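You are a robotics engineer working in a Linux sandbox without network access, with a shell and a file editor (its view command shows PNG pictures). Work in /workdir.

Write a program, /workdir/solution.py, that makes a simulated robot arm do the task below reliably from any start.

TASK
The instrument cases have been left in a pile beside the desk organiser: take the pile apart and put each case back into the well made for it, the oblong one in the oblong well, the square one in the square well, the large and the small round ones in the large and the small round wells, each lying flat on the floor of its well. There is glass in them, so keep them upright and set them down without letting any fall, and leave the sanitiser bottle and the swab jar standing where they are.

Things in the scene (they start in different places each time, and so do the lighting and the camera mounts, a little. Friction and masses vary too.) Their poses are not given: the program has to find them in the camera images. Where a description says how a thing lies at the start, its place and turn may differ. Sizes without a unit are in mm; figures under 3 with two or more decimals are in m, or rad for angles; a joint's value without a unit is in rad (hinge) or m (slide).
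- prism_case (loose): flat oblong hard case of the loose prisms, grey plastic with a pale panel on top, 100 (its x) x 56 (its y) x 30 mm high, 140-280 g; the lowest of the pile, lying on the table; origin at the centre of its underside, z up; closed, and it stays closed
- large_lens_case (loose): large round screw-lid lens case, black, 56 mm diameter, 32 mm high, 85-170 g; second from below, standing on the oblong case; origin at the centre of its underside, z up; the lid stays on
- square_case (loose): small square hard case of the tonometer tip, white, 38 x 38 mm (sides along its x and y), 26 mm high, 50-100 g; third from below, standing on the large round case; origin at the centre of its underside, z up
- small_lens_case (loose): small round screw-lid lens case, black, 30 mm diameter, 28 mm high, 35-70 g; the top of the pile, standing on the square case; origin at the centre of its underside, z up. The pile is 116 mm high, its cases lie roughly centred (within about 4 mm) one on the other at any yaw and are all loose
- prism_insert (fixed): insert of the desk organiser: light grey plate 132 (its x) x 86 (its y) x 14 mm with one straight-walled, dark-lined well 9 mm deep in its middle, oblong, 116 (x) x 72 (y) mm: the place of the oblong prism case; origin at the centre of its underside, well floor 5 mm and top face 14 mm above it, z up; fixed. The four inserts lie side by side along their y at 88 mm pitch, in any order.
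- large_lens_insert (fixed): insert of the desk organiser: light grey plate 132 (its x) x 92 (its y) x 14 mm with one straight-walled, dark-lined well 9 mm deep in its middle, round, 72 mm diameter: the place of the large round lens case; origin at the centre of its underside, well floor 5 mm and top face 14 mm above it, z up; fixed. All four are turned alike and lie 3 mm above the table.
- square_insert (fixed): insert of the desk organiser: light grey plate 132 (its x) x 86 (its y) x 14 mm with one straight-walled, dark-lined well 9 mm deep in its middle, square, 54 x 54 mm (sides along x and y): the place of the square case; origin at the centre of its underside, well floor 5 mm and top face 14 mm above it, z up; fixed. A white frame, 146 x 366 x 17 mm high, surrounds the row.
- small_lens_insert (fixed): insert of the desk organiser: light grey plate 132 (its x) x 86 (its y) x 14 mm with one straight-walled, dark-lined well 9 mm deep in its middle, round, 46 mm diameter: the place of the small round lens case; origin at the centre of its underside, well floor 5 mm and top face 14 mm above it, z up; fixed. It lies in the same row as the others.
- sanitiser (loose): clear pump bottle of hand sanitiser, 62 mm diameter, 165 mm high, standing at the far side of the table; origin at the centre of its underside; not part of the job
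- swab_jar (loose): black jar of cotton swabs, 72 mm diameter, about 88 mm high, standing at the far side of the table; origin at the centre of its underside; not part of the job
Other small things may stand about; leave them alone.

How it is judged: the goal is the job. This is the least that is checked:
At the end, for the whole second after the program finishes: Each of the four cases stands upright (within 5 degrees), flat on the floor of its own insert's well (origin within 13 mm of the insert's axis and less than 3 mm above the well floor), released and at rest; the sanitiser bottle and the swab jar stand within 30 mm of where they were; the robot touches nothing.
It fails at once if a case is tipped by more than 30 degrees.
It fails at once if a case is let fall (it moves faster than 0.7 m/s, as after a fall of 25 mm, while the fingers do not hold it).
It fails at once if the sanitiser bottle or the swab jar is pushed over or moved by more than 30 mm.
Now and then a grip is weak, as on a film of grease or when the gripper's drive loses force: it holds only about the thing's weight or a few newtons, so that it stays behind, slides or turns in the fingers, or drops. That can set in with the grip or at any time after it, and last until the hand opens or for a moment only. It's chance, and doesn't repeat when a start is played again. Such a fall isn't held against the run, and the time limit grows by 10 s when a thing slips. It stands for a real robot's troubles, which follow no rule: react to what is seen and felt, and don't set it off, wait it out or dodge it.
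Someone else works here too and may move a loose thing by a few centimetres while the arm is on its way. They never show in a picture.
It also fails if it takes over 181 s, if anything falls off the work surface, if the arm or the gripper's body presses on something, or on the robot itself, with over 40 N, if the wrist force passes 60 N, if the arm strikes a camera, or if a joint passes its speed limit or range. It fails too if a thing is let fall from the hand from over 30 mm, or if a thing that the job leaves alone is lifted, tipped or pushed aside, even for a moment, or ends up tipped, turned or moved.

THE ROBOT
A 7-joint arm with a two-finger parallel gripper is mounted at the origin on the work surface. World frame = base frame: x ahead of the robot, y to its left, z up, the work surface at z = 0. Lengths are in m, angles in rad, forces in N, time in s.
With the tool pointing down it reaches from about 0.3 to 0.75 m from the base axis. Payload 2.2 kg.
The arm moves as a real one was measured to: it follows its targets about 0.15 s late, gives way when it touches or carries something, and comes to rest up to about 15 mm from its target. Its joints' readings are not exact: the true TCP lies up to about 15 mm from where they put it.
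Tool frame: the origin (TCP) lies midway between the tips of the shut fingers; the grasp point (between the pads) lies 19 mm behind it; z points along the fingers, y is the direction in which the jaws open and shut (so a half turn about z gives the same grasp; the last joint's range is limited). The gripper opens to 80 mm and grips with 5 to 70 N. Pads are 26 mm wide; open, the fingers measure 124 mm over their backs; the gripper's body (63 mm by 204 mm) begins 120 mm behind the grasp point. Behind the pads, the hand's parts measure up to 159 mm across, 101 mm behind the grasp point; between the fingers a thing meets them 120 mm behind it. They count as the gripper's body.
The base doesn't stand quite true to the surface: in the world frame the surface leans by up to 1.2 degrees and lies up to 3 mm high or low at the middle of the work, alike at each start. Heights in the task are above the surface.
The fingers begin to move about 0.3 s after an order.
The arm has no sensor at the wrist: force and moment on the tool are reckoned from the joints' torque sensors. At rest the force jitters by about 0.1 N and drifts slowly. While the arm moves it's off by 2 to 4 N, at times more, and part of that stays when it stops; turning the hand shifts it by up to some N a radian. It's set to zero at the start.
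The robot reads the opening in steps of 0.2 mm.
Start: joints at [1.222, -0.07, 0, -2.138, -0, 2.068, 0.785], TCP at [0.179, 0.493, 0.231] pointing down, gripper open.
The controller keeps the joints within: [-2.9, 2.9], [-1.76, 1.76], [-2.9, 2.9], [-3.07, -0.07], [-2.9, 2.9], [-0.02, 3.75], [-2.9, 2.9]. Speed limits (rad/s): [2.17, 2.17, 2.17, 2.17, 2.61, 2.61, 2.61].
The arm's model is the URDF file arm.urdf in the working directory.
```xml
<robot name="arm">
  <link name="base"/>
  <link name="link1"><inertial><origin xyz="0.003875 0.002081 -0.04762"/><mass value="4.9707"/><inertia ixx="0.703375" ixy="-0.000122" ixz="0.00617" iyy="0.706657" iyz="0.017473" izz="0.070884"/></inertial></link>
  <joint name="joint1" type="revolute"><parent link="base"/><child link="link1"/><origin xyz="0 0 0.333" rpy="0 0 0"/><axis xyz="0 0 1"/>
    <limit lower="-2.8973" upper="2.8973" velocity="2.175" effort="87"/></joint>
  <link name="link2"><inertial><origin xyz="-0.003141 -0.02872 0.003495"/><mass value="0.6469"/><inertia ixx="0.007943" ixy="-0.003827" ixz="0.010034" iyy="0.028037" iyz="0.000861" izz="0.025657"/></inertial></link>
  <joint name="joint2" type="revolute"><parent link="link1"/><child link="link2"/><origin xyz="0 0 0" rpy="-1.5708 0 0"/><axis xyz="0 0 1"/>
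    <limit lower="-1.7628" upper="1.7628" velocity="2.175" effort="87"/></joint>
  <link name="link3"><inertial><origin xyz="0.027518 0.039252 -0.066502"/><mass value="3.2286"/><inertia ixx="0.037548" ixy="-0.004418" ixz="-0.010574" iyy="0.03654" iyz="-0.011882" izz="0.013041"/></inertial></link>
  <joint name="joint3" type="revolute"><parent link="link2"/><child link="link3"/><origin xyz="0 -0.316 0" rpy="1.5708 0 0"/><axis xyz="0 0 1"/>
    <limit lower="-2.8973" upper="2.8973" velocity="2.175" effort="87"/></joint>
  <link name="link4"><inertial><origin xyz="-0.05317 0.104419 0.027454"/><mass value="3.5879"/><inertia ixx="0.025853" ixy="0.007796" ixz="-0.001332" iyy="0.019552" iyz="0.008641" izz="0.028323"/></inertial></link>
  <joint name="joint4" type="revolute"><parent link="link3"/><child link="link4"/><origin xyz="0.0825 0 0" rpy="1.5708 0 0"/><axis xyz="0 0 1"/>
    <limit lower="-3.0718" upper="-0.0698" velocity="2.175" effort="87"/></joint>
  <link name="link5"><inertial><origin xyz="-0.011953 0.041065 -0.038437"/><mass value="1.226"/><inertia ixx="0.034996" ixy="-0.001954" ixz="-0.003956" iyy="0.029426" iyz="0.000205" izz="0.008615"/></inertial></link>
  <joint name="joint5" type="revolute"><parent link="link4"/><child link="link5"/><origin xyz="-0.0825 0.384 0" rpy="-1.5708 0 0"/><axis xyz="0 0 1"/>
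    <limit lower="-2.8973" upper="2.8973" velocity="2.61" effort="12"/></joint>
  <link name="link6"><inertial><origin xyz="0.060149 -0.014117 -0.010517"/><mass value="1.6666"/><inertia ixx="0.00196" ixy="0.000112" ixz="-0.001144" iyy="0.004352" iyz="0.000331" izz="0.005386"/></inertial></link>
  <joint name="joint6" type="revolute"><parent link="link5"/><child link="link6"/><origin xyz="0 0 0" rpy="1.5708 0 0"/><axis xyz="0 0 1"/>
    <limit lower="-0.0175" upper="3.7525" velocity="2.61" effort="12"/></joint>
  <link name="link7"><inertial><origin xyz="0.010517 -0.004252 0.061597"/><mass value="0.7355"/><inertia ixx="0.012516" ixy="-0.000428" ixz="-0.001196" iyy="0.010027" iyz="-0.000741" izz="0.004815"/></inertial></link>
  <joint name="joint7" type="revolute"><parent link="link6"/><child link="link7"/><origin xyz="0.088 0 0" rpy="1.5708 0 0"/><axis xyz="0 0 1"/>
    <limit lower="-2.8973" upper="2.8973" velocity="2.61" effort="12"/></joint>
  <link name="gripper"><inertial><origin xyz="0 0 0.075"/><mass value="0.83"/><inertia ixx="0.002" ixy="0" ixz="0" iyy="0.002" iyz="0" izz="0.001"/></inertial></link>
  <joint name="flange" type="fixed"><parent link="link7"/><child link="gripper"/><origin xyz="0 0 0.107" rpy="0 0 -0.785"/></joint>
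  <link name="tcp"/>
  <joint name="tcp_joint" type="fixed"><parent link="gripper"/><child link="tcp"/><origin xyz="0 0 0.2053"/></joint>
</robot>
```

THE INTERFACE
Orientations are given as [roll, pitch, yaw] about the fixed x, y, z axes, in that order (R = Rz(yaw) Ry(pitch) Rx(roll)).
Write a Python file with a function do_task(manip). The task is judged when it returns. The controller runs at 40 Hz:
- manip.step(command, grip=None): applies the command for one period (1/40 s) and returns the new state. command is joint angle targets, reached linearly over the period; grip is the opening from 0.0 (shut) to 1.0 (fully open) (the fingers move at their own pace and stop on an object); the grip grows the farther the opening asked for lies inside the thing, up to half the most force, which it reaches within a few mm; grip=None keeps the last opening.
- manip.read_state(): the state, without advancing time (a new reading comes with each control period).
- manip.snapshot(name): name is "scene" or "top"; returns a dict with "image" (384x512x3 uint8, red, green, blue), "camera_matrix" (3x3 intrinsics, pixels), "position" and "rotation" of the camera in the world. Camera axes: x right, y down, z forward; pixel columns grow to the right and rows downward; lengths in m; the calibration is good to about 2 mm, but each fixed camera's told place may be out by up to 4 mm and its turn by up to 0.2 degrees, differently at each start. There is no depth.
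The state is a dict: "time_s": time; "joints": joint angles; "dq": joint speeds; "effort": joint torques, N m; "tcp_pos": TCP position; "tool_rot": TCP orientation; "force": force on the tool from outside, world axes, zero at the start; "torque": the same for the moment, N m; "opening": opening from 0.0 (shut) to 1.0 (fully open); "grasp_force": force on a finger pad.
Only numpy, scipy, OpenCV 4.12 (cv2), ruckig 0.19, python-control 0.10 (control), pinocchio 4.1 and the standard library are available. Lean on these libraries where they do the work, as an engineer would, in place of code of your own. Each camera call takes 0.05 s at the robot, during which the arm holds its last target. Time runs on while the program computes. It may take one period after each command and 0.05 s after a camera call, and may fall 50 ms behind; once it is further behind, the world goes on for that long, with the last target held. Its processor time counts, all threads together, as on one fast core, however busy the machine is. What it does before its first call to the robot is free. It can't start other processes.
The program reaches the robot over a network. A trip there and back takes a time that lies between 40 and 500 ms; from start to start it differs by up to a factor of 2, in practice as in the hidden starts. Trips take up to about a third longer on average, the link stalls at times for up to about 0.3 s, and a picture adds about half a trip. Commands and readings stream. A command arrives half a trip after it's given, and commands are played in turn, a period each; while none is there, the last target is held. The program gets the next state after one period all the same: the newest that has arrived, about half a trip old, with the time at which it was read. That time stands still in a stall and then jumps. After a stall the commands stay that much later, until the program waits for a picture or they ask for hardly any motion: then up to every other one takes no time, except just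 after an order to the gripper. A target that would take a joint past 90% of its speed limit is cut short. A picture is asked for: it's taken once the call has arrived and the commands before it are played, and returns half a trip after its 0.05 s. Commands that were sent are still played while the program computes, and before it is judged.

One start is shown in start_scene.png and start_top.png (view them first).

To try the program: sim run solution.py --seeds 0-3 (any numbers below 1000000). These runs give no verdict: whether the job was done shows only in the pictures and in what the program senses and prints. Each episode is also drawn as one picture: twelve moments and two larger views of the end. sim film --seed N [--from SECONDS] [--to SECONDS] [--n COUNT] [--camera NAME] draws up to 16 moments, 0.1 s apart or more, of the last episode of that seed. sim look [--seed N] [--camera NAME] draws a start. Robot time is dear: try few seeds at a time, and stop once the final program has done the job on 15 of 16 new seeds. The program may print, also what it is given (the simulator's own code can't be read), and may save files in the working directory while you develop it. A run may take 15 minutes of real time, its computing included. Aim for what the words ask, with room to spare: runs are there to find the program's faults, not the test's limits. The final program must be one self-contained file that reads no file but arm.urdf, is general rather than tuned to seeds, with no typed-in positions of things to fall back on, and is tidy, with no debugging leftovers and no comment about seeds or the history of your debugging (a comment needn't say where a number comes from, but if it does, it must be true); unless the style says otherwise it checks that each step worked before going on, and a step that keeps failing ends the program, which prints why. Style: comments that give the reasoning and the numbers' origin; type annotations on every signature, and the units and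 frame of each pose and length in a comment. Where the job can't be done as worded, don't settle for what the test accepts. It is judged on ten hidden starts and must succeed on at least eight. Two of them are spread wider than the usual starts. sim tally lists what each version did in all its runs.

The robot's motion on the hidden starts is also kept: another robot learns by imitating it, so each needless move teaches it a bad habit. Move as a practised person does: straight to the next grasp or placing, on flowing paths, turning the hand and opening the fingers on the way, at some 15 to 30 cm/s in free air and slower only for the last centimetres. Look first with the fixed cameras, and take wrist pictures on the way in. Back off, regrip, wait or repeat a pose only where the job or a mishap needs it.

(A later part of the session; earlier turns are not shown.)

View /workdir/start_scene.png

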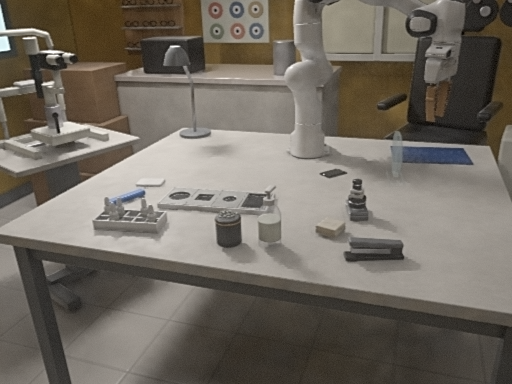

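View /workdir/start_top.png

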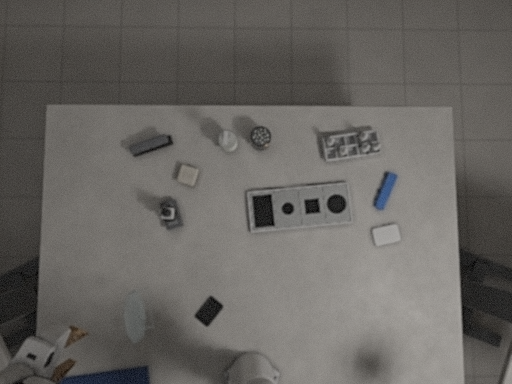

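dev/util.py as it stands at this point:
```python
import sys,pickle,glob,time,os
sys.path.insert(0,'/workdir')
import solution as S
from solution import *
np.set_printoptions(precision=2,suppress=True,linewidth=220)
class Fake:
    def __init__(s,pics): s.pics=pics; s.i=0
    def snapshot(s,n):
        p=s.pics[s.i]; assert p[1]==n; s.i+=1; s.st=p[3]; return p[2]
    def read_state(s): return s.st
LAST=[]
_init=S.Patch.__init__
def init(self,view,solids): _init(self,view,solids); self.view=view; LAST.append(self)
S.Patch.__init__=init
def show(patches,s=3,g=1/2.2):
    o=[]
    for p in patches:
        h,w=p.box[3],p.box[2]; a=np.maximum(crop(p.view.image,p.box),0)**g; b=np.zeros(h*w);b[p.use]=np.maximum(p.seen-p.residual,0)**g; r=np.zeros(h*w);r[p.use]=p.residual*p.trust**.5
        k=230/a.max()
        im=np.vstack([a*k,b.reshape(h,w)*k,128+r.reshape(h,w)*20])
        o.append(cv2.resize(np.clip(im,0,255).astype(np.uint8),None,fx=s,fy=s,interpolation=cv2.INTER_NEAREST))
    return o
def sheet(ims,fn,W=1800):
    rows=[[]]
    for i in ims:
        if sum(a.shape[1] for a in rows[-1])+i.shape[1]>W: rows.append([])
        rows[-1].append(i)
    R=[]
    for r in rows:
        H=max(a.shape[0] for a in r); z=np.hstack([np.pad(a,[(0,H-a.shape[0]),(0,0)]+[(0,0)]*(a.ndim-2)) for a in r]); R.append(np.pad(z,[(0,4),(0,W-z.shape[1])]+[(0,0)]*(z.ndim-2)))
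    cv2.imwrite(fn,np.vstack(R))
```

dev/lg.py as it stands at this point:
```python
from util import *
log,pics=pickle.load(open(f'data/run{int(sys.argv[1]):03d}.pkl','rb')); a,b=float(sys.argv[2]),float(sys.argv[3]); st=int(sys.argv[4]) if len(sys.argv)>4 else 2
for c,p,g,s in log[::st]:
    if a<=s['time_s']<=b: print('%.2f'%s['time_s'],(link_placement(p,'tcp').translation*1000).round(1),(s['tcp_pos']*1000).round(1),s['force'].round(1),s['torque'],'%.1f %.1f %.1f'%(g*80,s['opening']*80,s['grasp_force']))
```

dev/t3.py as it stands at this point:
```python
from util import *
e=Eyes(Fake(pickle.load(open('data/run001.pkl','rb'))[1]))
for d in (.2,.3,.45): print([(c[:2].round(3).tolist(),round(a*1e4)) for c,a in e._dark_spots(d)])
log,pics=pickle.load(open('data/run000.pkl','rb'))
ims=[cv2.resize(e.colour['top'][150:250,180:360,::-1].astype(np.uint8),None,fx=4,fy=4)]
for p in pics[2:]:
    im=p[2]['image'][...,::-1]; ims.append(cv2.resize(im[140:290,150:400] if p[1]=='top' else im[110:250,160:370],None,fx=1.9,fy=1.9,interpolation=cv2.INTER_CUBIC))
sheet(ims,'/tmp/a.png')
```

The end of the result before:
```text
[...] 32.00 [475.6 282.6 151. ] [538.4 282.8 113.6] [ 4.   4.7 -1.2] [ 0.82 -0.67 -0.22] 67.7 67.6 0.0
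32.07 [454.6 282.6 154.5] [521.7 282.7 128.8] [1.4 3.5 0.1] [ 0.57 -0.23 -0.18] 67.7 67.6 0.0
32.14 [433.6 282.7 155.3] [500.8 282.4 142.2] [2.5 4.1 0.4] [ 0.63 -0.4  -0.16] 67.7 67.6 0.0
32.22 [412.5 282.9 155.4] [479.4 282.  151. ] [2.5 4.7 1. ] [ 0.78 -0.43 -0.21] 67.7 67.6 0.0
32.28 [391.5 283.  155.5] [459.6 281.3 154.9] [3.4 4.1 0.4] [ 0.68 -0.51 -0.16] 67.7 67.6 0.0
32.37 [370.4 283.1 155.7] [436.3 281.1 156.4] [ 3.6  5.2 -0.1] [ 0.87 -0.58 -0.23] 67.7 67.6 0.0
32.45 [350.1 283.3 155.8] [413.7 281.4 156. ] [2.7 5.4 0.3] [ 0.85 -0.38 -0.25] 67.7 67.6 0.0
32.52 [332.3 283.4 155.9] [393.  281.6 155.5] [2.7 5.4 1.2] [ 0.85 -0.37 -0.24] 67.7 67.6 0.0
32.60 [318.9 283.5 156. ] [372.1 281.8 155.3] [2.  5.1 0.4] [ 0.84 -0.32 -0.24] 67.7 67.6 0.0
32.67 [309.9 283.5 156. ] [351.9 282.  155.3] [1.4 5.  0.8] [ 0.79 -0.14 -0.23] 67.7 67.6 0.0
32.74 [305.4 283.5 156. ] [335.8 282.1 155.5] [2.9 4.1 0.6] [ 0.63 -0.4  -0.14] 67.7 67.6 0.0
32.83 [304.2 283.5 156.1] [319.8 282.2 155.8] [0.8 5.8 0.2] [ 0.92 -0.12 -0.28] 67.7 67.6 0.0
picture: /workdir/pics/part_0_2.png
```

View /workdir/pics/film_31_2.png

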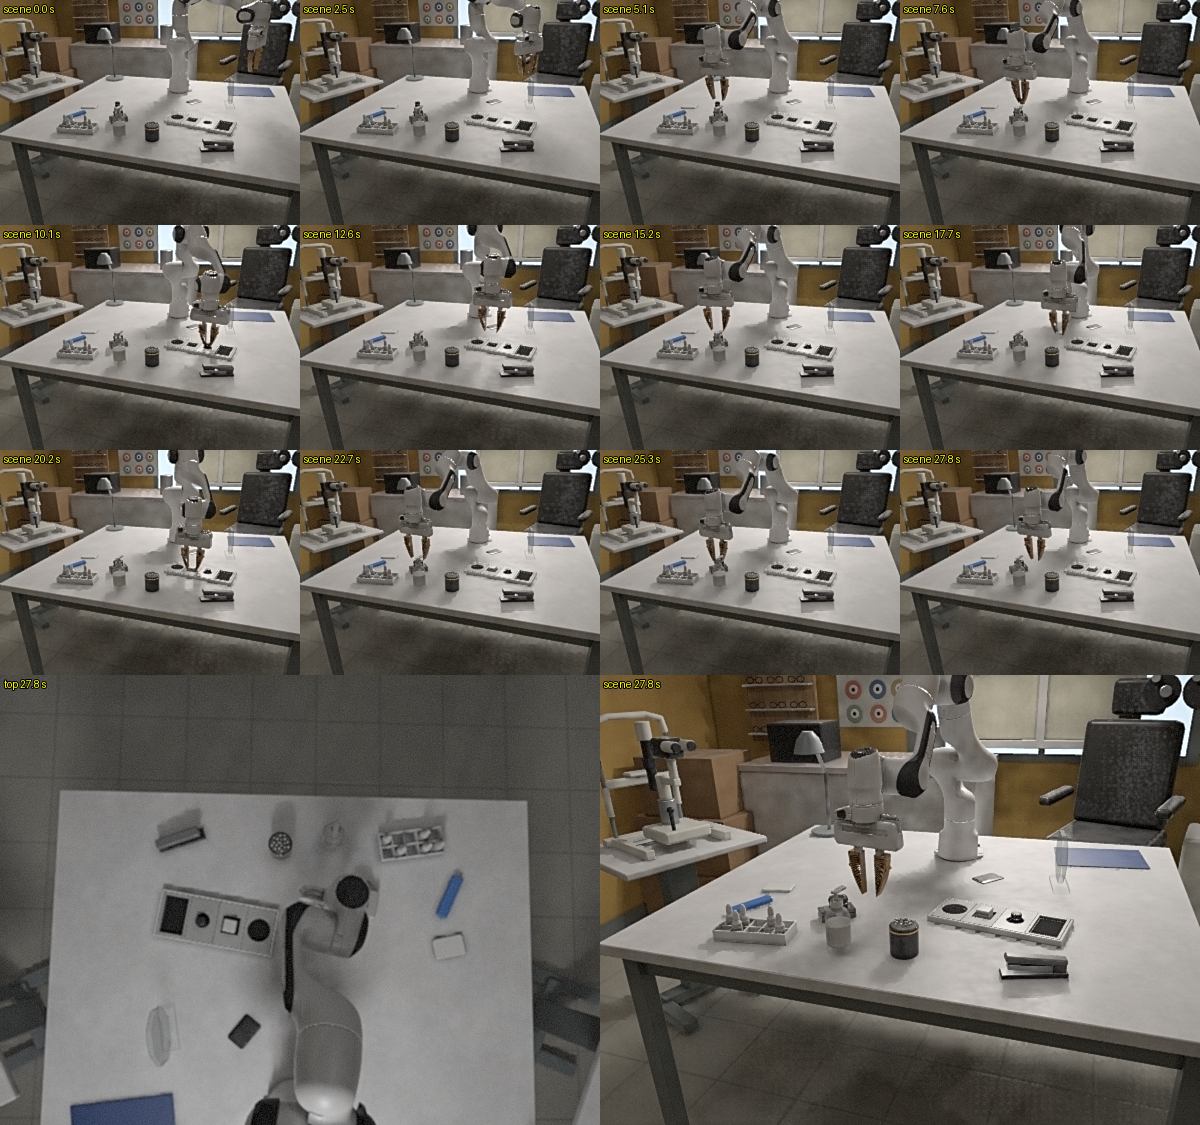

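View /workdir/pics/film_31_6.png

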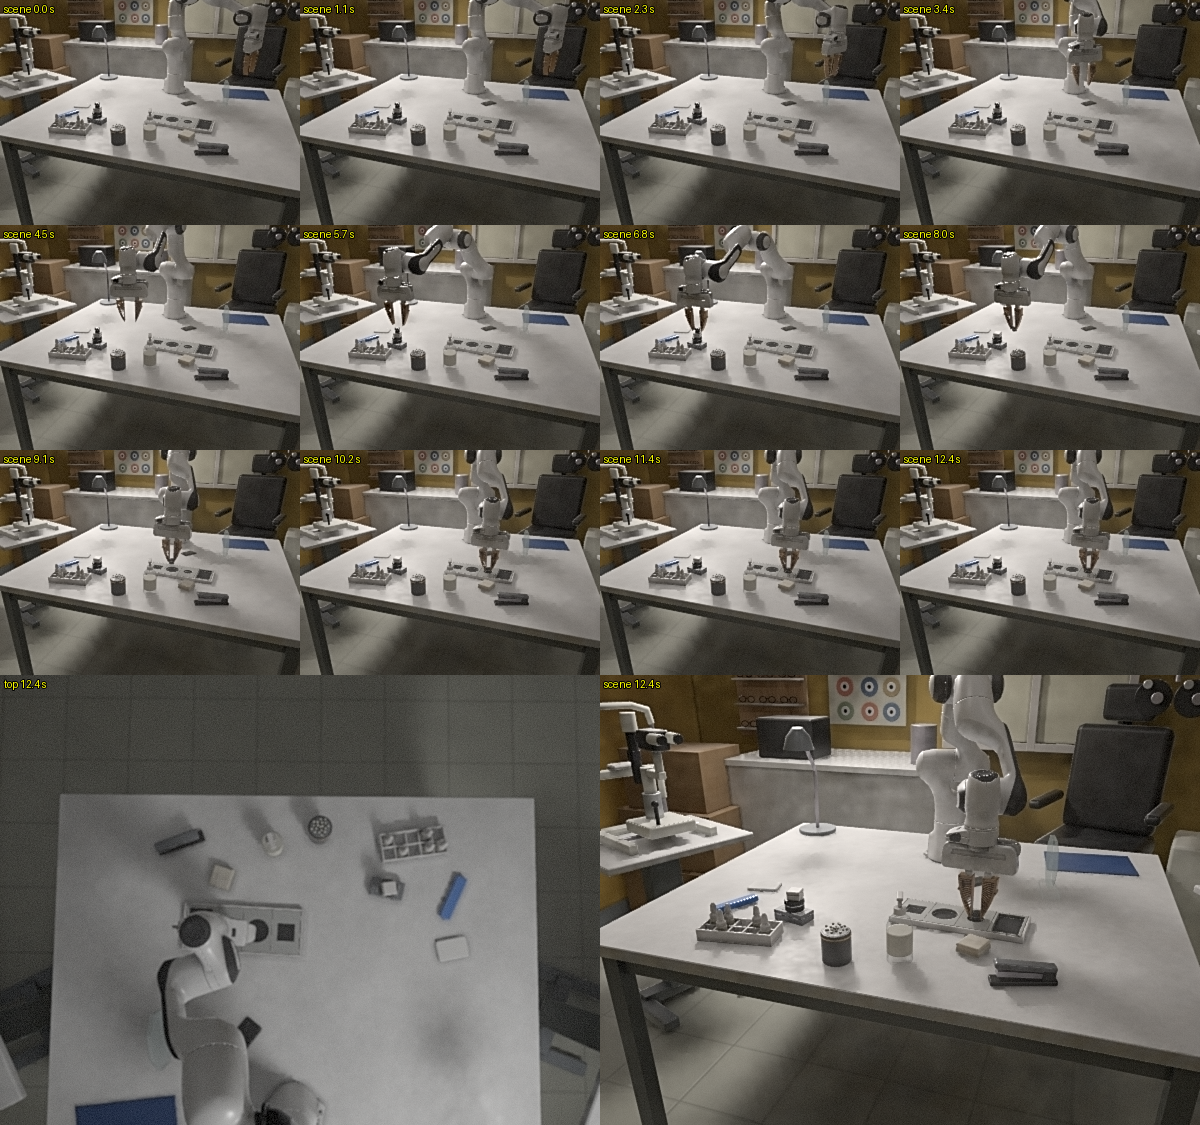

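```bash
cd /workdir; cat > dev/fin.py <<'E'
from util import *
ims=[]
for n in sys.argv[1:]:
    log,pics=pickle.load(open(f'data/run{int(n):03d}.pkl','rb'))
    e=Eyes(Fake(pics)); w=e.find_wells(); c=np.mean([e.geometry.centre(t) for t in w.values()],0)
    for p,(a,b) in zip(pics[-2:],((60,26),(66,26))):
        u,v=e.geometry.camera(p[1]).project(c).astype(int)
        im=cv2.resize(p[2]['image'][v-b:v+b,u-a:u+a,::-1],None,fx=7,fy=7,interpolation=cv2.INTER_CUBIC); im=cv2.convertScaleAbs(im,alpha=1.3); cv2.putText(im,n,(5,25),0,1,(0,0,255),2); ims.append(im)
sheet(ims,'/tmp/a.png')
E
python dev/fin.py 0 1 3 4 5
```

View /tmp/a.png

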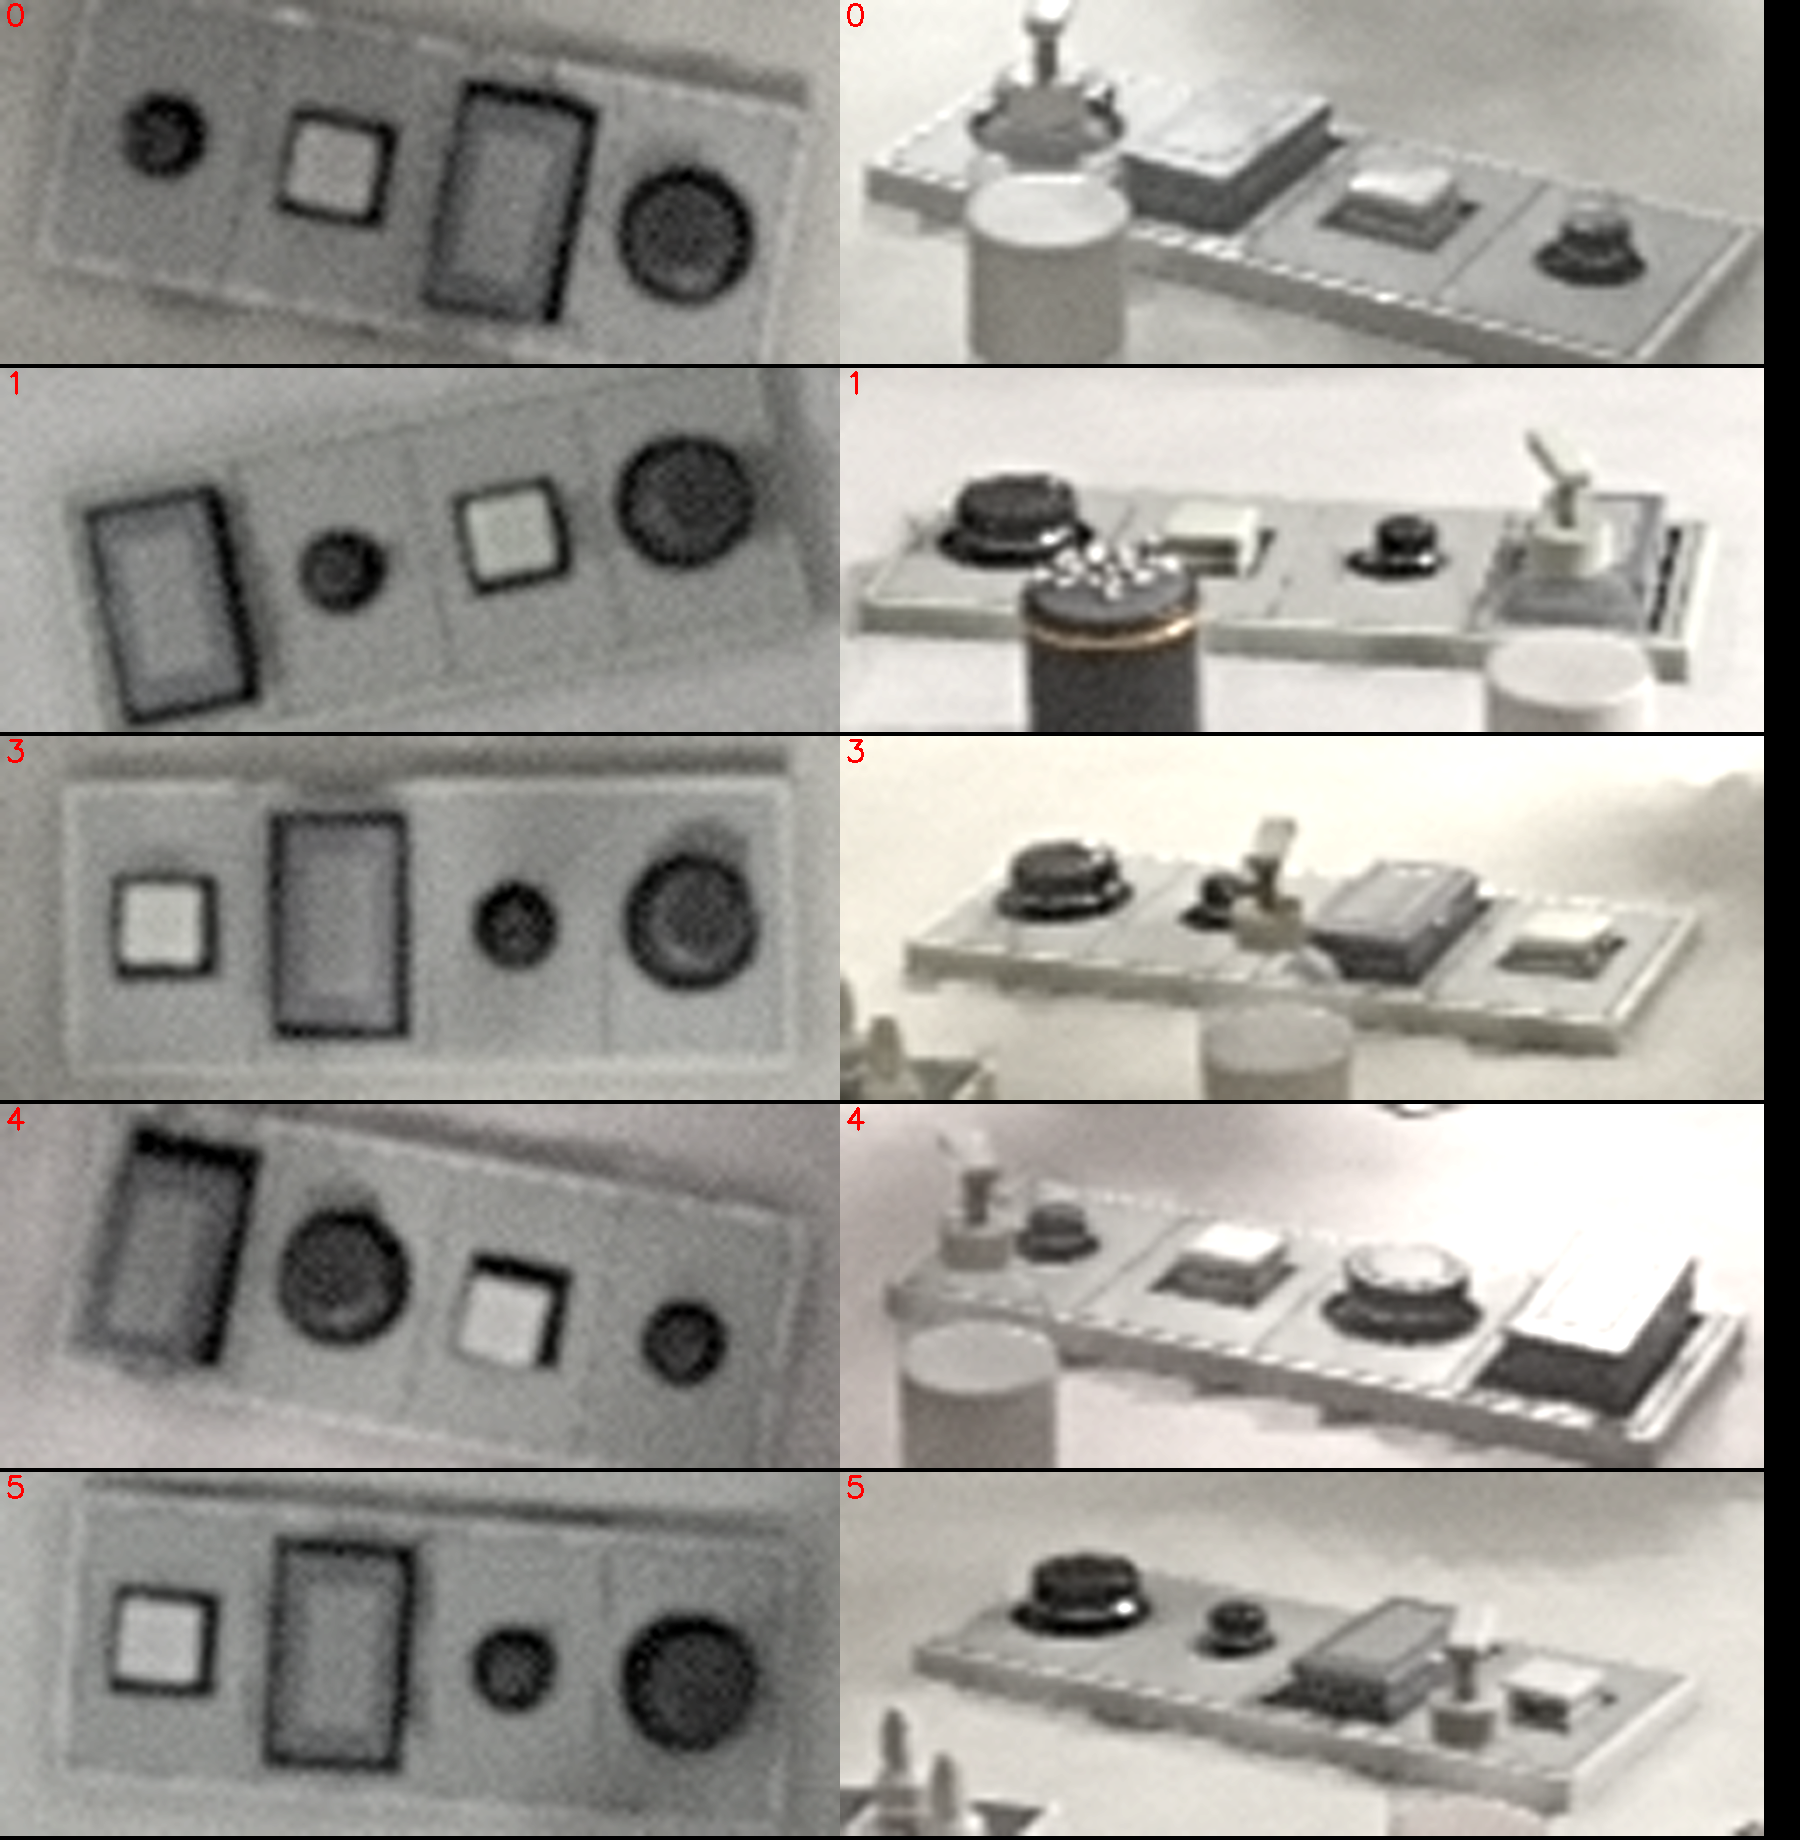

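```bash
cd /workdir; python dev/lg.py 0 37 39.3 3 | cut -c1-110; cat > dev/collect.py <<'E'
from util import *
OBS={}
_lk=S.likeness
def lk(v,s,sh):
    r=_lk(v,s,sh); SC.append(r.max()); return r
S.likeness=lk
for f in sorted(glob.glob('data/p1_*'))+['data/p2.pkl']+sorted(glob.glob('data/run*.pkl')):
    log,pics=pickle.load(open(f,'rb')); F=Fake(pics); e=Eyes(F); O=[]; SC=[]
    _tie=e._tie
    def tie(t,sh,sp): O.append(('tie',t.pixel,t.top,e.geometry.camera('scene').project(e.geometry.centre(t))+sh,sp)); _tie(t,sh,sp)
    e._tie=tie
    w=e.find_wells(); e.find_pile(list(w.values()))
    def up(p,seen,noise): O.append((kind,e.joints,np.sign(log[n-1][3]['joints']-log[max(n-15,0)][3]['joints']) if n else np.zeros(7),seen,noise)); return True
    e.calibration.update=up; SC=[]
    while True:
        n=pics[F.i-1][0]; n=n if 'run' in f else 0
        kind='fin'; e.sight_fingers()
        if F.i>2 and pics[F.i-1][0]!='start': kind='cap'; e.sight_wrist()
        if F.i+2>len(pics): break
        if pics[F.i][1]!='top': break
        e.look()
    print(f,np.array(SC)); OBS[f]=(e.geometry.told,O)
pickle.dump(OBS,open('data/obs.pkl','wb'))
E
OMP_NUM_THREADS=1 python dev/collect.py
cat > dev/ba.py <<'E'
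from util import *
from scipy.optimize import least_squares
from scipy.sparse import lil_matrix
OBS=pickle.load(open('data/obs.pkl','rb')); R=list(OBS.values())
# shared: table3, cap3, meanoffset7, compliance7, k1 top, k1 scene, finger3
def run(sig,label,show=False,sq=.005):
    NS=len(sig)
    def res(x,raw=False):
        sh=x[:NS]*sig; out=[]; rw=[]
        for k,(told,O) in enumerate(R):
            z=x[NS+19*k:NS+19*k+19]; e=np.r_[z*np.r_[np.full(7,sq),Calibration.SPREAD[7:19]],sh[:3]]; e[:7]+=sh[6:13]; g=Geometry(told,e)
            cams={n:g.camera(n) for n in told}
            def dist(n,p,s=1):
                K=told[n].matrix; u=(p-K[:2,2])/K[0,0]; return K[:2,2]+K[0,0]*u*(1+s*(sh[20+(n=='scene')]*(u@u)+sh[25+(n=='scene')]))
            for t,a,b,seen,N in O:
                if t=='tie': p=dist('scene',cams['scene'].project(cams['top'].lift(dist('top',a,-1),b))); N=N+np.eye(2)*.35**2
                else:
                    q=a-sh[13:20]*pin.computeGeneralizedGravity(MODEL,DATA,a)
                    p=dist('scene',cams['scene'].project(g.link(q).act(np.array([0,0,-.06])+sh[22:25]))) if t=='fin' else dist('top',cams['top'].project(g.link(q,'link6').act(CAP_CENTRE+sh[3:6])))
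                out.append((seen-p)/np.sqrt(np.diag(N))); rw.append((k,t,seen-p,a))
            out.append(z)
        return rw if raw else np.concatenate(out+[x[:NS]])
    n=NS+19*len(R); rows=[2*len(O)+19 for _,O in R]; Sp=lil_matrix((sum(rows)+NS,n)); Sp[:,:NS]=1; r0=0
    for k,r in enumerate(rows): Sp[r0:r0+r,NS+19*k:NS+19*k+19]=1; r0+=r
    r=least_squares(res,np.zeros(n),jac_sparsity=Sp,loss='soft_l1',f_scale=2,diff_step=None,max_nfev=12); sh=r.x[:NS]*sig*1000
    J=r.jac.toarray(); H=J.T@J; sd=np.sqrt(np.diag(np.linalg.inv(H)))[:NS]*sig*1000
    print('==',label,'cost %.1f'%r.cost,'evid %.1f'%(r.cost+.5*np.linalg.slogdet(H)[1]))
    for nm,a,b in zip('table cap off comp k1 fin foc'.split(),np.split(sh,[3,6,13,20,22,25]),np.split(sd,[3,6,13,20,22,25])):
        if b.max()>1e-4: print('  ',nm,a,'+-',b)
    rw=res(r.x,True); print('  ',{t:np.sqrt(np.mean([x[2]**2 for x in rw if x[1]==t],0)) for t in ('tie','fin','cap')})
    if show:
        print(r.x[NS:].reshape(-1,19)*np.r_[np.full(7,sq),Calibration.SPREAD[7:19]]*1000)
    return rw
def sg(cap=0,off=0,comp=0,k1=0,fin=0,foc=0): return np.maximum(np.r_[.02,.02,.003,[cap]*3,[off]*7,[comp]*7,[k1]*2,[fin]*3,[foc]*2],1e-9)
if __name__=='__main__':
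    run(sg(),'base',True); run(sg(cap=.004),'cap'); run(sg(cap=.004,off=.01),'off',True); run(sg(cap=.004,off=.01),'off small',sq=.002); run(sg(cap=.004,off=.01),'off tiny',sq=.0005);run(sg(cap=.004,off=.01,comp=3e-4),'comp',sq=.002); run(sg(cap=.004,off=.01,k1=.05,foc=.005),'k1',sq=.002); run(sg(.004,.01,3e-4,.05,.002,.005),'all',True,sq=.002)
E
OMP_NUM_THREADS=1 python dev/ba.py
```

```text
37.31 [621.   65.9  25. ] [619.9  65.9  25.2] [ 3.4 -5.4  1.2] [-0.82 -0.52 -0.28] 65.5 65.5 0.0
37.38 [620.9  65.9  26.5] [619.9  65.9  25.2] [ 3.6 -5.4  1.3] [-0.83 -0.54 -0.28] 65.5 65.5 0.0
37.45 [620.9  65.7  31.5] [619.9  65.9  25.2] [ 3.4 -5.3  1.1] [-0.83 -0.56 -0.29] 65.5 65.5 0.0
37.53 [620.5  65.5  41. ] [619.9  65.9  25.2] [ 3.5 -5.4  1.3] [-0.83 -0.56 -0.29] 65.5 65.5 0.0
37.60 [618.   65.1  54.9] [619.9  65.9  25.4] [ 3.4 -5.7  0.2] [-0.93 -0.57 -0.3 ] 65.5 65.5 0.0
37.68 [611.5  64.7  72.6] [620.1  66.   27.3] [ 1.5 -5.9 -0.3] [-0.94 -0.21 -0.21] 65.5 65.5 0.0
37.75 [600.5  64.3  92.1] [620.2  66.   31.7] [ 4.  -5.8 -0.7] [-0.89 -0.59 -0.32] 65.5 65.5 0.0
37.83 [585.   63.9 111.2] [620.   65.9  42.1] [ 4.6 -4.  -3.1] [-0.76 -0.64 -0.29] 65.5 65.5 0.0
37.91 [565.9  63.6 127.9] [617.9  65.6  56.3] [ 3.8 -3.9 -3. ] [-0.69 -0.48 -0.21] 65.5 65.5 0.0
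37.96 [545.   63.4 140.4] [614.3  65.2  67.8] [ 5.4 -5.6 -4. ] [-1.07 -0.67 -0.31] 65.5 65.5 0.0
38.06 [524.   63.3 148.4] [601.   64.   93.5] [ 4.2 -5.3 -3.2] [-1.07 -0.52 -0.27] 65.5 65.5 0.0
38.13 [503.   63.3 152. ] [585.5  63.4 112.7] [ 4.8 -5.6 -1.7] [-1.04 -0.71 -0.31] 65.5 65.5 0.0
38.21 [482.   63.4 152.8] [566.1  63.1 129.3] [ 6.7 -6.6 -0.1] [-1.14 -1.02 -0.44] 65.5 65.5 0.0
38.27 [461.   63.5 152.8] [547.2  63.1 140.6] [ 6.6 -2.  -0.8] [-0.39 -1.05 -0.36] 65.5 65.5 0.0
38.34 [440.   63.7 152.8] [528.   63.  148.3] [ 4.1 -4.4  0.5] [-0.73 -0.61 -0.3 ] 65.5 65.5 0.0
38.42 [419.   63.8 152.7] [503.4  62.8 152.9] [ 5.5 -5.7 -0. ] [-0.99 -0.86 -0.39] 65.5 65.5 0.0
38.51 [398.   63.9 152.7] [480.   62.8 153.8] [ 4.3 -5.   0.1] [-0.78 -0.72 -0.31] 65.5 65.5 0.0
38.58 [377.   64.  152.7] [461.9  63.  153.4] [ 4.1 -5.7 -0.3] [-0.94 -0.63 -0.31] 65.5 65.5 0.0
38.66 [356.4  64.1 152.7] [438.9  63.2 152.7] [ 3.7 -4.1 -0.4] [-0.7  -0.59 -0.27] 65.5 65.5 0.0
38.73 [337.9  64.2 152.7] [418.1  63.3 152.3] [ 5.1 -4.2 -1. ] [-0.74 -0.8  -0.35] 65.5 65.5 0.0
38.81 [323.4  64.2 152.7] [397.7  63.5 152.2] [ 4.4 -5.3 -0.4] [-0.9  -0.72 -0.32] 65.5 65.5 0.0
38.88 [313.4  64.3 152.7] [376.4  63.6 152.2] [ 4.6 -5.7  0.3] [-0.89 -0.78 -0.36] 65.5 65.5 0.0
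38.96 [308.   64.3 152.7] [355.6  63.6 152.2] [ 2.7 -3.5  0.1] [-0.58 -0.38 -0.22] 65.5 65.5 0.0
39.03 [306.1  64.3 152.7] [337.1  63.7 152.4] [ 2.7 -5.  -0.7] [-0.82 -0.43 -0.28] 65.5 65.5 0.0
39.11 [306.   64.3 152.7] [322.5  63.7 152.5] [ 2.1 -2.  -1.3] [-0.38 -0.34 -0.2 ] 65.5 65.5 0.0
data/p1_1799222924435.pkl [1.11 1.11 1.1  0.82 0.81 0.88 0.85 0.99 0.85 1.02 0.83 0.98 0.89 1.08 0.89 1.07 0.91]
data/p1_1799222925945.pkl [1.03 1.03 1.02 0.79 0.88 0.85 0.88 0.91 0.89 0.79 0.89 0.88 0.9  0.88 0.9  0.9  0.94]
data/p2.pkl [1.12 0.99 0.86 1.06 0.83 0.96 0.87 1.02 0.86 1.04 0.92 0.99 0.92 0.8  0.8 ]
data/run000.pkl [1.03 0.94 0.87 0.86 0.87 0.96 0.88 0.81 0.84 0.92 0.89 0.84 0.88 0.91 0.89 0.8  0.86 0.9  0.83 0.88 0.83]
data/run001.pkl [1.11 0.9  0.91 0.97 0.87 0.94 0.92 0.91 0.93 0.9  0.91 0.92 0.9  0.91 0.91 0.97 0.88 0.94 0.79 0.93 0.79]
data/run002.pkl [1.09 0.92 0.86 0.86 0.92 0.91 0.84 0.9  0.89 0.9  0.87 0.92 0.87]
data/run003.pkl [1.12 1.   0.89 0.87 0.91 1.04 0.85 1.03 0.89 0.97 0.89 1.03 0.91 1.07 0.91 1.   0.92 1.   0.85 1.   0.85]
data/run004.pkl [1.1  0.43 0.91 0.55 0.85 0.23 0.9  0.61 0.87 0.36 0.92 0.59 0.9  0.53 0.88 0.51 0.93 0.74 0.89 0.73 0.89]
data/run005.pkl [1.04 0.92 0.8  0.99 0.85 0.99 0.81 0.95 0.8  0.94 0.83 1.01 0.85 0.78 0.84 0.9  0.82 1.01 0.86 1.01 0.86]
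data/run006.pkl [1.01 0.82 0.79 0.77 0.87]
== base cost 182.0 evid 349.5
   table [19.7  -8.96 -2.97] +- [1.16 4.89 0.6 ]
   {'tie': array([0.27, 0.11]), 'fin': array([0.28, 0.42]), 'cap': array([0.23, 0.19])}
[[  0.78   1.53   2.32  -6.88  18.46  -9.     0.     1.37  -2.    -0.77  -3.33  -1.43   1.47   0.14  -0.57   1.25  -1.18   0.61  -0.22]
 [  1.5    3.72  -0.22  -1.95  17.03 -13.68   0.    -2.01  -0.09  -3.91  -1.47   0.04   0.97   2.13  -0.82  -1.71  -1.04  -4.78   0.39]
 [  2.26   1.09   0.89  -6.4   19.23  -6.72   0.    -0.25   2.1   -5.18   0.09   0.14   1.26   1.75  -0.92   0.08   1.04   0.72  -0.69]
 [ -1.22   1.99   1.16  -2.79  17.66 -15.79   0.    -1.92  -0.3   -1.52  -1.58   0.4    0.55   2.46  -0.65  -2.46  -0.33  -3.92   1.21]
 [  0.96   3.13   2.21  -7.9   18.51  -4.53   0.     0.73  -0.62  -2.33  -4.83  -1.04   1.37  -0.25  -0.61   1.55  -2.19   0.37  -0.6 ]
 [ -2.32   3.62   4.77  -3.03  14.97 -16.36   0.    -1.91   1.25  -4.09  -1.27   0.84   1.75   1.78  -1.39   1.22  -3.21  -0.13   0.42]
 [ -0.18   2.82   0.56  -2.32  12.33 -12.63   0.    -0.18   1.9   -4.03  -0.39  -0.95   0.89   1.87  -1.02   0.14   1.13   0.22   0.2 ]
 [ -2.34   1.63  -0.74  -4.9    7.32  -7.43   0.     0.69  -0.72  -0.97   0.09  -2.2    2.64   1.64  -0.66  -1.72  -0.81  -2.07  -0.42]
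 [ -1.94  -1.33   2.92  -7.87  20.33  -6.9    0.    -0.11   0.25  -0.27  -1.51  -0.9    1.51   0.64  -0.58   0.35   2.85  -1.27  -0.38]
 [ -1.62   3.13   5.35  -5.87   6.5   -9.02   0.     1.29   2.18  -1.46  -0.01  -1.18   0.08  -0.12   0.23  -0.41   0.46  -0.11  -0.86]]
== cap cost 141.1 evid 317.5
   table [ 19.92 -10.33  -3.4 ] +- [1.16 4.85 0.66]
   cap [0.74 2.81 4.18] +- [0.59 1.   0.48]
   {'tie': array([0.23, 0.11]), 'fin': array([0.27, 0.43]), 'cap': array([0.24, 0.19])}
== off cost 107.1 evid 295.7
   table [20.01 -9.96 -3.22] +- [1.16 4.82 0.78]
   cap [-0.74  3.08  0.67] +- [0.86 1.04 0.92]
   off [  0.08   2.78   2.69  -4.05  20.12 -14.06   0.  ] +- [ 2.33  2.24  2.34  2.86  4.45  4.07 10.  ]
   {'tie': array([0.23, 0.11]), 'fin': array([0.21, 0.42]), 'cap': array([0.23, 0.18])}
[[ 0.38 -0.36  1.09 -1.81  1.27  1.58  0.    1.68 -3.42  1.42 -1.95 -0.74  0.86 -0.96 -0.13  0.99 -1.    0.54 -0.09]
 [ 1.21  1.07 -1.34  2.22  0.72 -1.79  0.   -2.08 -1.1  -1.92 -0.52  0.7   0.34  1.27 -0.24 -1.82 -0.87 -4.8   0.51]
 [ 1.53  0.29 -0.7   0.11  1.55  1.34  0.    0.37  0.57 -2.43  1.2   0.69  0.56  1.15 -0.12 -0.04  0.67  0.47 -0.54]
 [-0.89 -0.02 -0.95  1.85  0.86 -3.88  0.   -2.25 -1.94  0.4  -0.16  0.59  0.24  1.85 -0.15 -2.64 -0.04 -3.94  1.27]
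 [ 1.2   1.58 -0.38 -2.03  0.9   3.7   0.    1.14 -2.78 -0.03 -2.94 -0.57  1.04 -1.1  -0.19  1.19 -1.98  0.38 -0.46]
 [-0.45  0.93  1.34  1.29  0.51 -3.3   0.   -1.89 -0.15 -2.34 -0.07  1.42  1.38  1.12 -1.02  1.   -2.86 -0.05  0.31]
 [-0.37  0.16  0.33  2.03 -1.27 -1.81  0.   -0.23  0.63 -1.77  0.82 -0.34  0.38  1.39 -0.21  0.2   1.61  0.24  0.06]
 [-1.47 -0.67 -1.41 -1.55  0.05 -2.28  0.    0.92 -1.85 -0.38  0.92 -1.75  1.85  0.94 -0.33 -1.89 -0.69 -2.18 -0.26]
 [-2.07 -3.34  1.11 -2.49  1.85  2.63  0.    0.14 -1.1   2.48 -0.34 -0.23  1.    0.28  0.04  0.35  2.88 -1.35 -0.31]
 [ 0.93  0.91  1.59 -0.64 -2.96  0.75  0.    1.62  0.73 -0.29  1.34 -0.57 -0.38 -0.97  0.59 -0.76  0.69 -0.06 -1.01]]
== off small cost 112.4 evid 276.8
   table [ 19.83 -10.23  -3.19] +- [1.15 4.61 0.77]
   cap [-0.52  3.06  0.6 ] +- [0.83 1.02 0.88]
   off [  0.19   2.4    2.61  -4.78  21.11 -13.31   0.  ] +- [ 1.72  1.65  1.73  2.41  4.04  3.73 10.  ]
   {'tie': array([0.24, 0.12]), 'fin': array([0.21, 0.43]), 'cap': array([0.23, 0.19])}
== off tiny cost 117.7 evid 269.4
   table [ 19.8  -10.85  -3.2 ] +- [1.15 4.42 0.76]
   cap [-0.37  2.97  0.52] +- [0.82 1.01 0.84]
   off [  0.27   2.1    2.48  -5.23  21.68 -12.69   0.  ] +- [ 1.57  1.46  1.57  2.29  3.82  3.64 10.  ]
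   {'tie': array([0.25, 0.14]), 'fin': array([0.22, 0.44]), 'cap': array([0.24, 0.19])}
== comp cost 111.3 evid 277.9
   table [19.76 -9.84 -2.78] +- [1.15 4.62 0.89]
   cap [0.85 2.1  0.62] +- [1.31 1.31 0.9 ]
   off [  0.36  -1.47   2.43  -4.23  20.44 -10.1    0.  ] +- [ 1.8   3.48  1.76  4.75  4.09  4.33 10.  ]
   comp [ 0.    0.06  0.03  0.14 -0.01  0.02  0.  ] +- [0.3  0.05 0.29 0.2  0.3  0.3  0.3 ]
   {'tie': array([0.24, 0.12]), 'fin': array([0.22, 0.42]), 'cap': array([0.23, 0.19])}
== k1 cost 111.2 evid 282.1
   table [ 19.75 -10.09  -3.48] +- [1.16 4.63 0.8 ]
   cap [-0.42  2.81  0.54] +- [0.92 1.3  0.88]
   off [  0.     2.94   2.51  -4.65  21.23 -11.69   0.  ] +- [ 1.78  1.79  1.77  2.72  4.13  4.3  10.  ]
   k1 [ 0.18 -8.64] +- [6.23 7.6 ]
   foc [ 0.84 -0.12] +- [1.93 1.95]
   {'tie': array([0.24, 0.12]), 'fin': array([0.21, 0.43]), 'cap': array([0.23, 0.19])}
== all cost 107.0 evid 283.5
   table [19.54 -9.47 -2.07] +- [1.17 4.63 1.2 ]
   cap [1.12 2.22 0.55] +- [1.37 1.69 0.9 ]
   off [ 0.26 -0.6   1.91 -4.25 19.   -6.34  0.  ] +- [ 1.86  3.61  1.84  4.99  4.53  4.84 10.  ]
   comp [ 0.    0.07  0.03  0.15 -0.01  0.02  0.  ] +- [0.3  0.05 0.29 0.22 0.3  0.3  0.3 ]
   k1 [ 0.25 -3.54] +- [6.27 8.4 ]
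   fin [-0.99 -0.14 -0.99] +- [0.45 0.53 1.22]
   foc [ 0.68 -0.13] +- [1.98 1.99]
   {'tie': array([0.24, 0.11]), 'fin': array([0.2 , 0.43]), 'cap': array([0.23, 0.18])}
[[ 0.52  0.26  0.66 -0.53  0.37  0.49 -0.    2.51 -3.4   2.24 -2.19 -0.84  0.69 -1.15 -0.5   1.2  -1.35  0.79  0.01]
 [ 0.21  0.02 -0.14  1.15  0.35 -0.05  0.   -1.96 -0.92 -1.87 -0.76  0.67  0.43  0.52 -0.58 -1.84 -1.23 -4.43  0.55]
 [ 0.52  0.02 -0.04  0.21  0.21  0.19 -0.    0.87  0.5  -2.27  0.99  0.28  0.04  0.72 -0.28 -0.06  0.34  0.74 -0.19]
 [-0.74 -0.4  -0.77  0.59  0.21 -0.96  0.   -2.26 -1.73  0.4  -0.23  0.32  0.53  1.52 -0.1  -2.39 -0.31 -3.71  1.36]
 [ 0.51  1.5   0.2  -0.91  0.17  0.99 -0.    1.96 -2.61  0.69 -3.26 -0.62  0.68 -1.54 -0.47  1.4  -2.16  0.71 -0.22]
 [ 0.    0.11  0.28  0.09  0.19 -0.91  0.   -1.86 -0.28 -2.25 -0.18  1.11  1.35  0.93 -1.26  1.32 -3.23  0.15  0.52]
 [-0.06 -0.1   0.15  0.85 -0.49 -0.31 -0.   -0.12  0.56 -1.85  0.79 -0.52  0.21  0.6  -0.3   0.35  1.23  0.43  0.16]
 [-0.84 -0.03 -0.88 -0.8  -0.09 -0.36 -0.    1.48 -1.72  0.35  1.36 -1.8   2.66  0.81 -0.16 -1.6  -0.81 -1.89 -0.5 ]
 [-1.04 -1.91 -0.07 -0.42  0.4   0.47  0.01  0.96 -1.32  3.42 -0.17 -0.51  1.58  0.29  0.12  0.    2.27 -0.93 -0.15]
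 [ 0.88  0.4   0.67 -0.37 -0.77  0.2  -0.    2.15  0.08  0.15  1.47 -0.75 -0.71 -1.21  0.25 -0.56  0.39  0.17 -0.83]]
```

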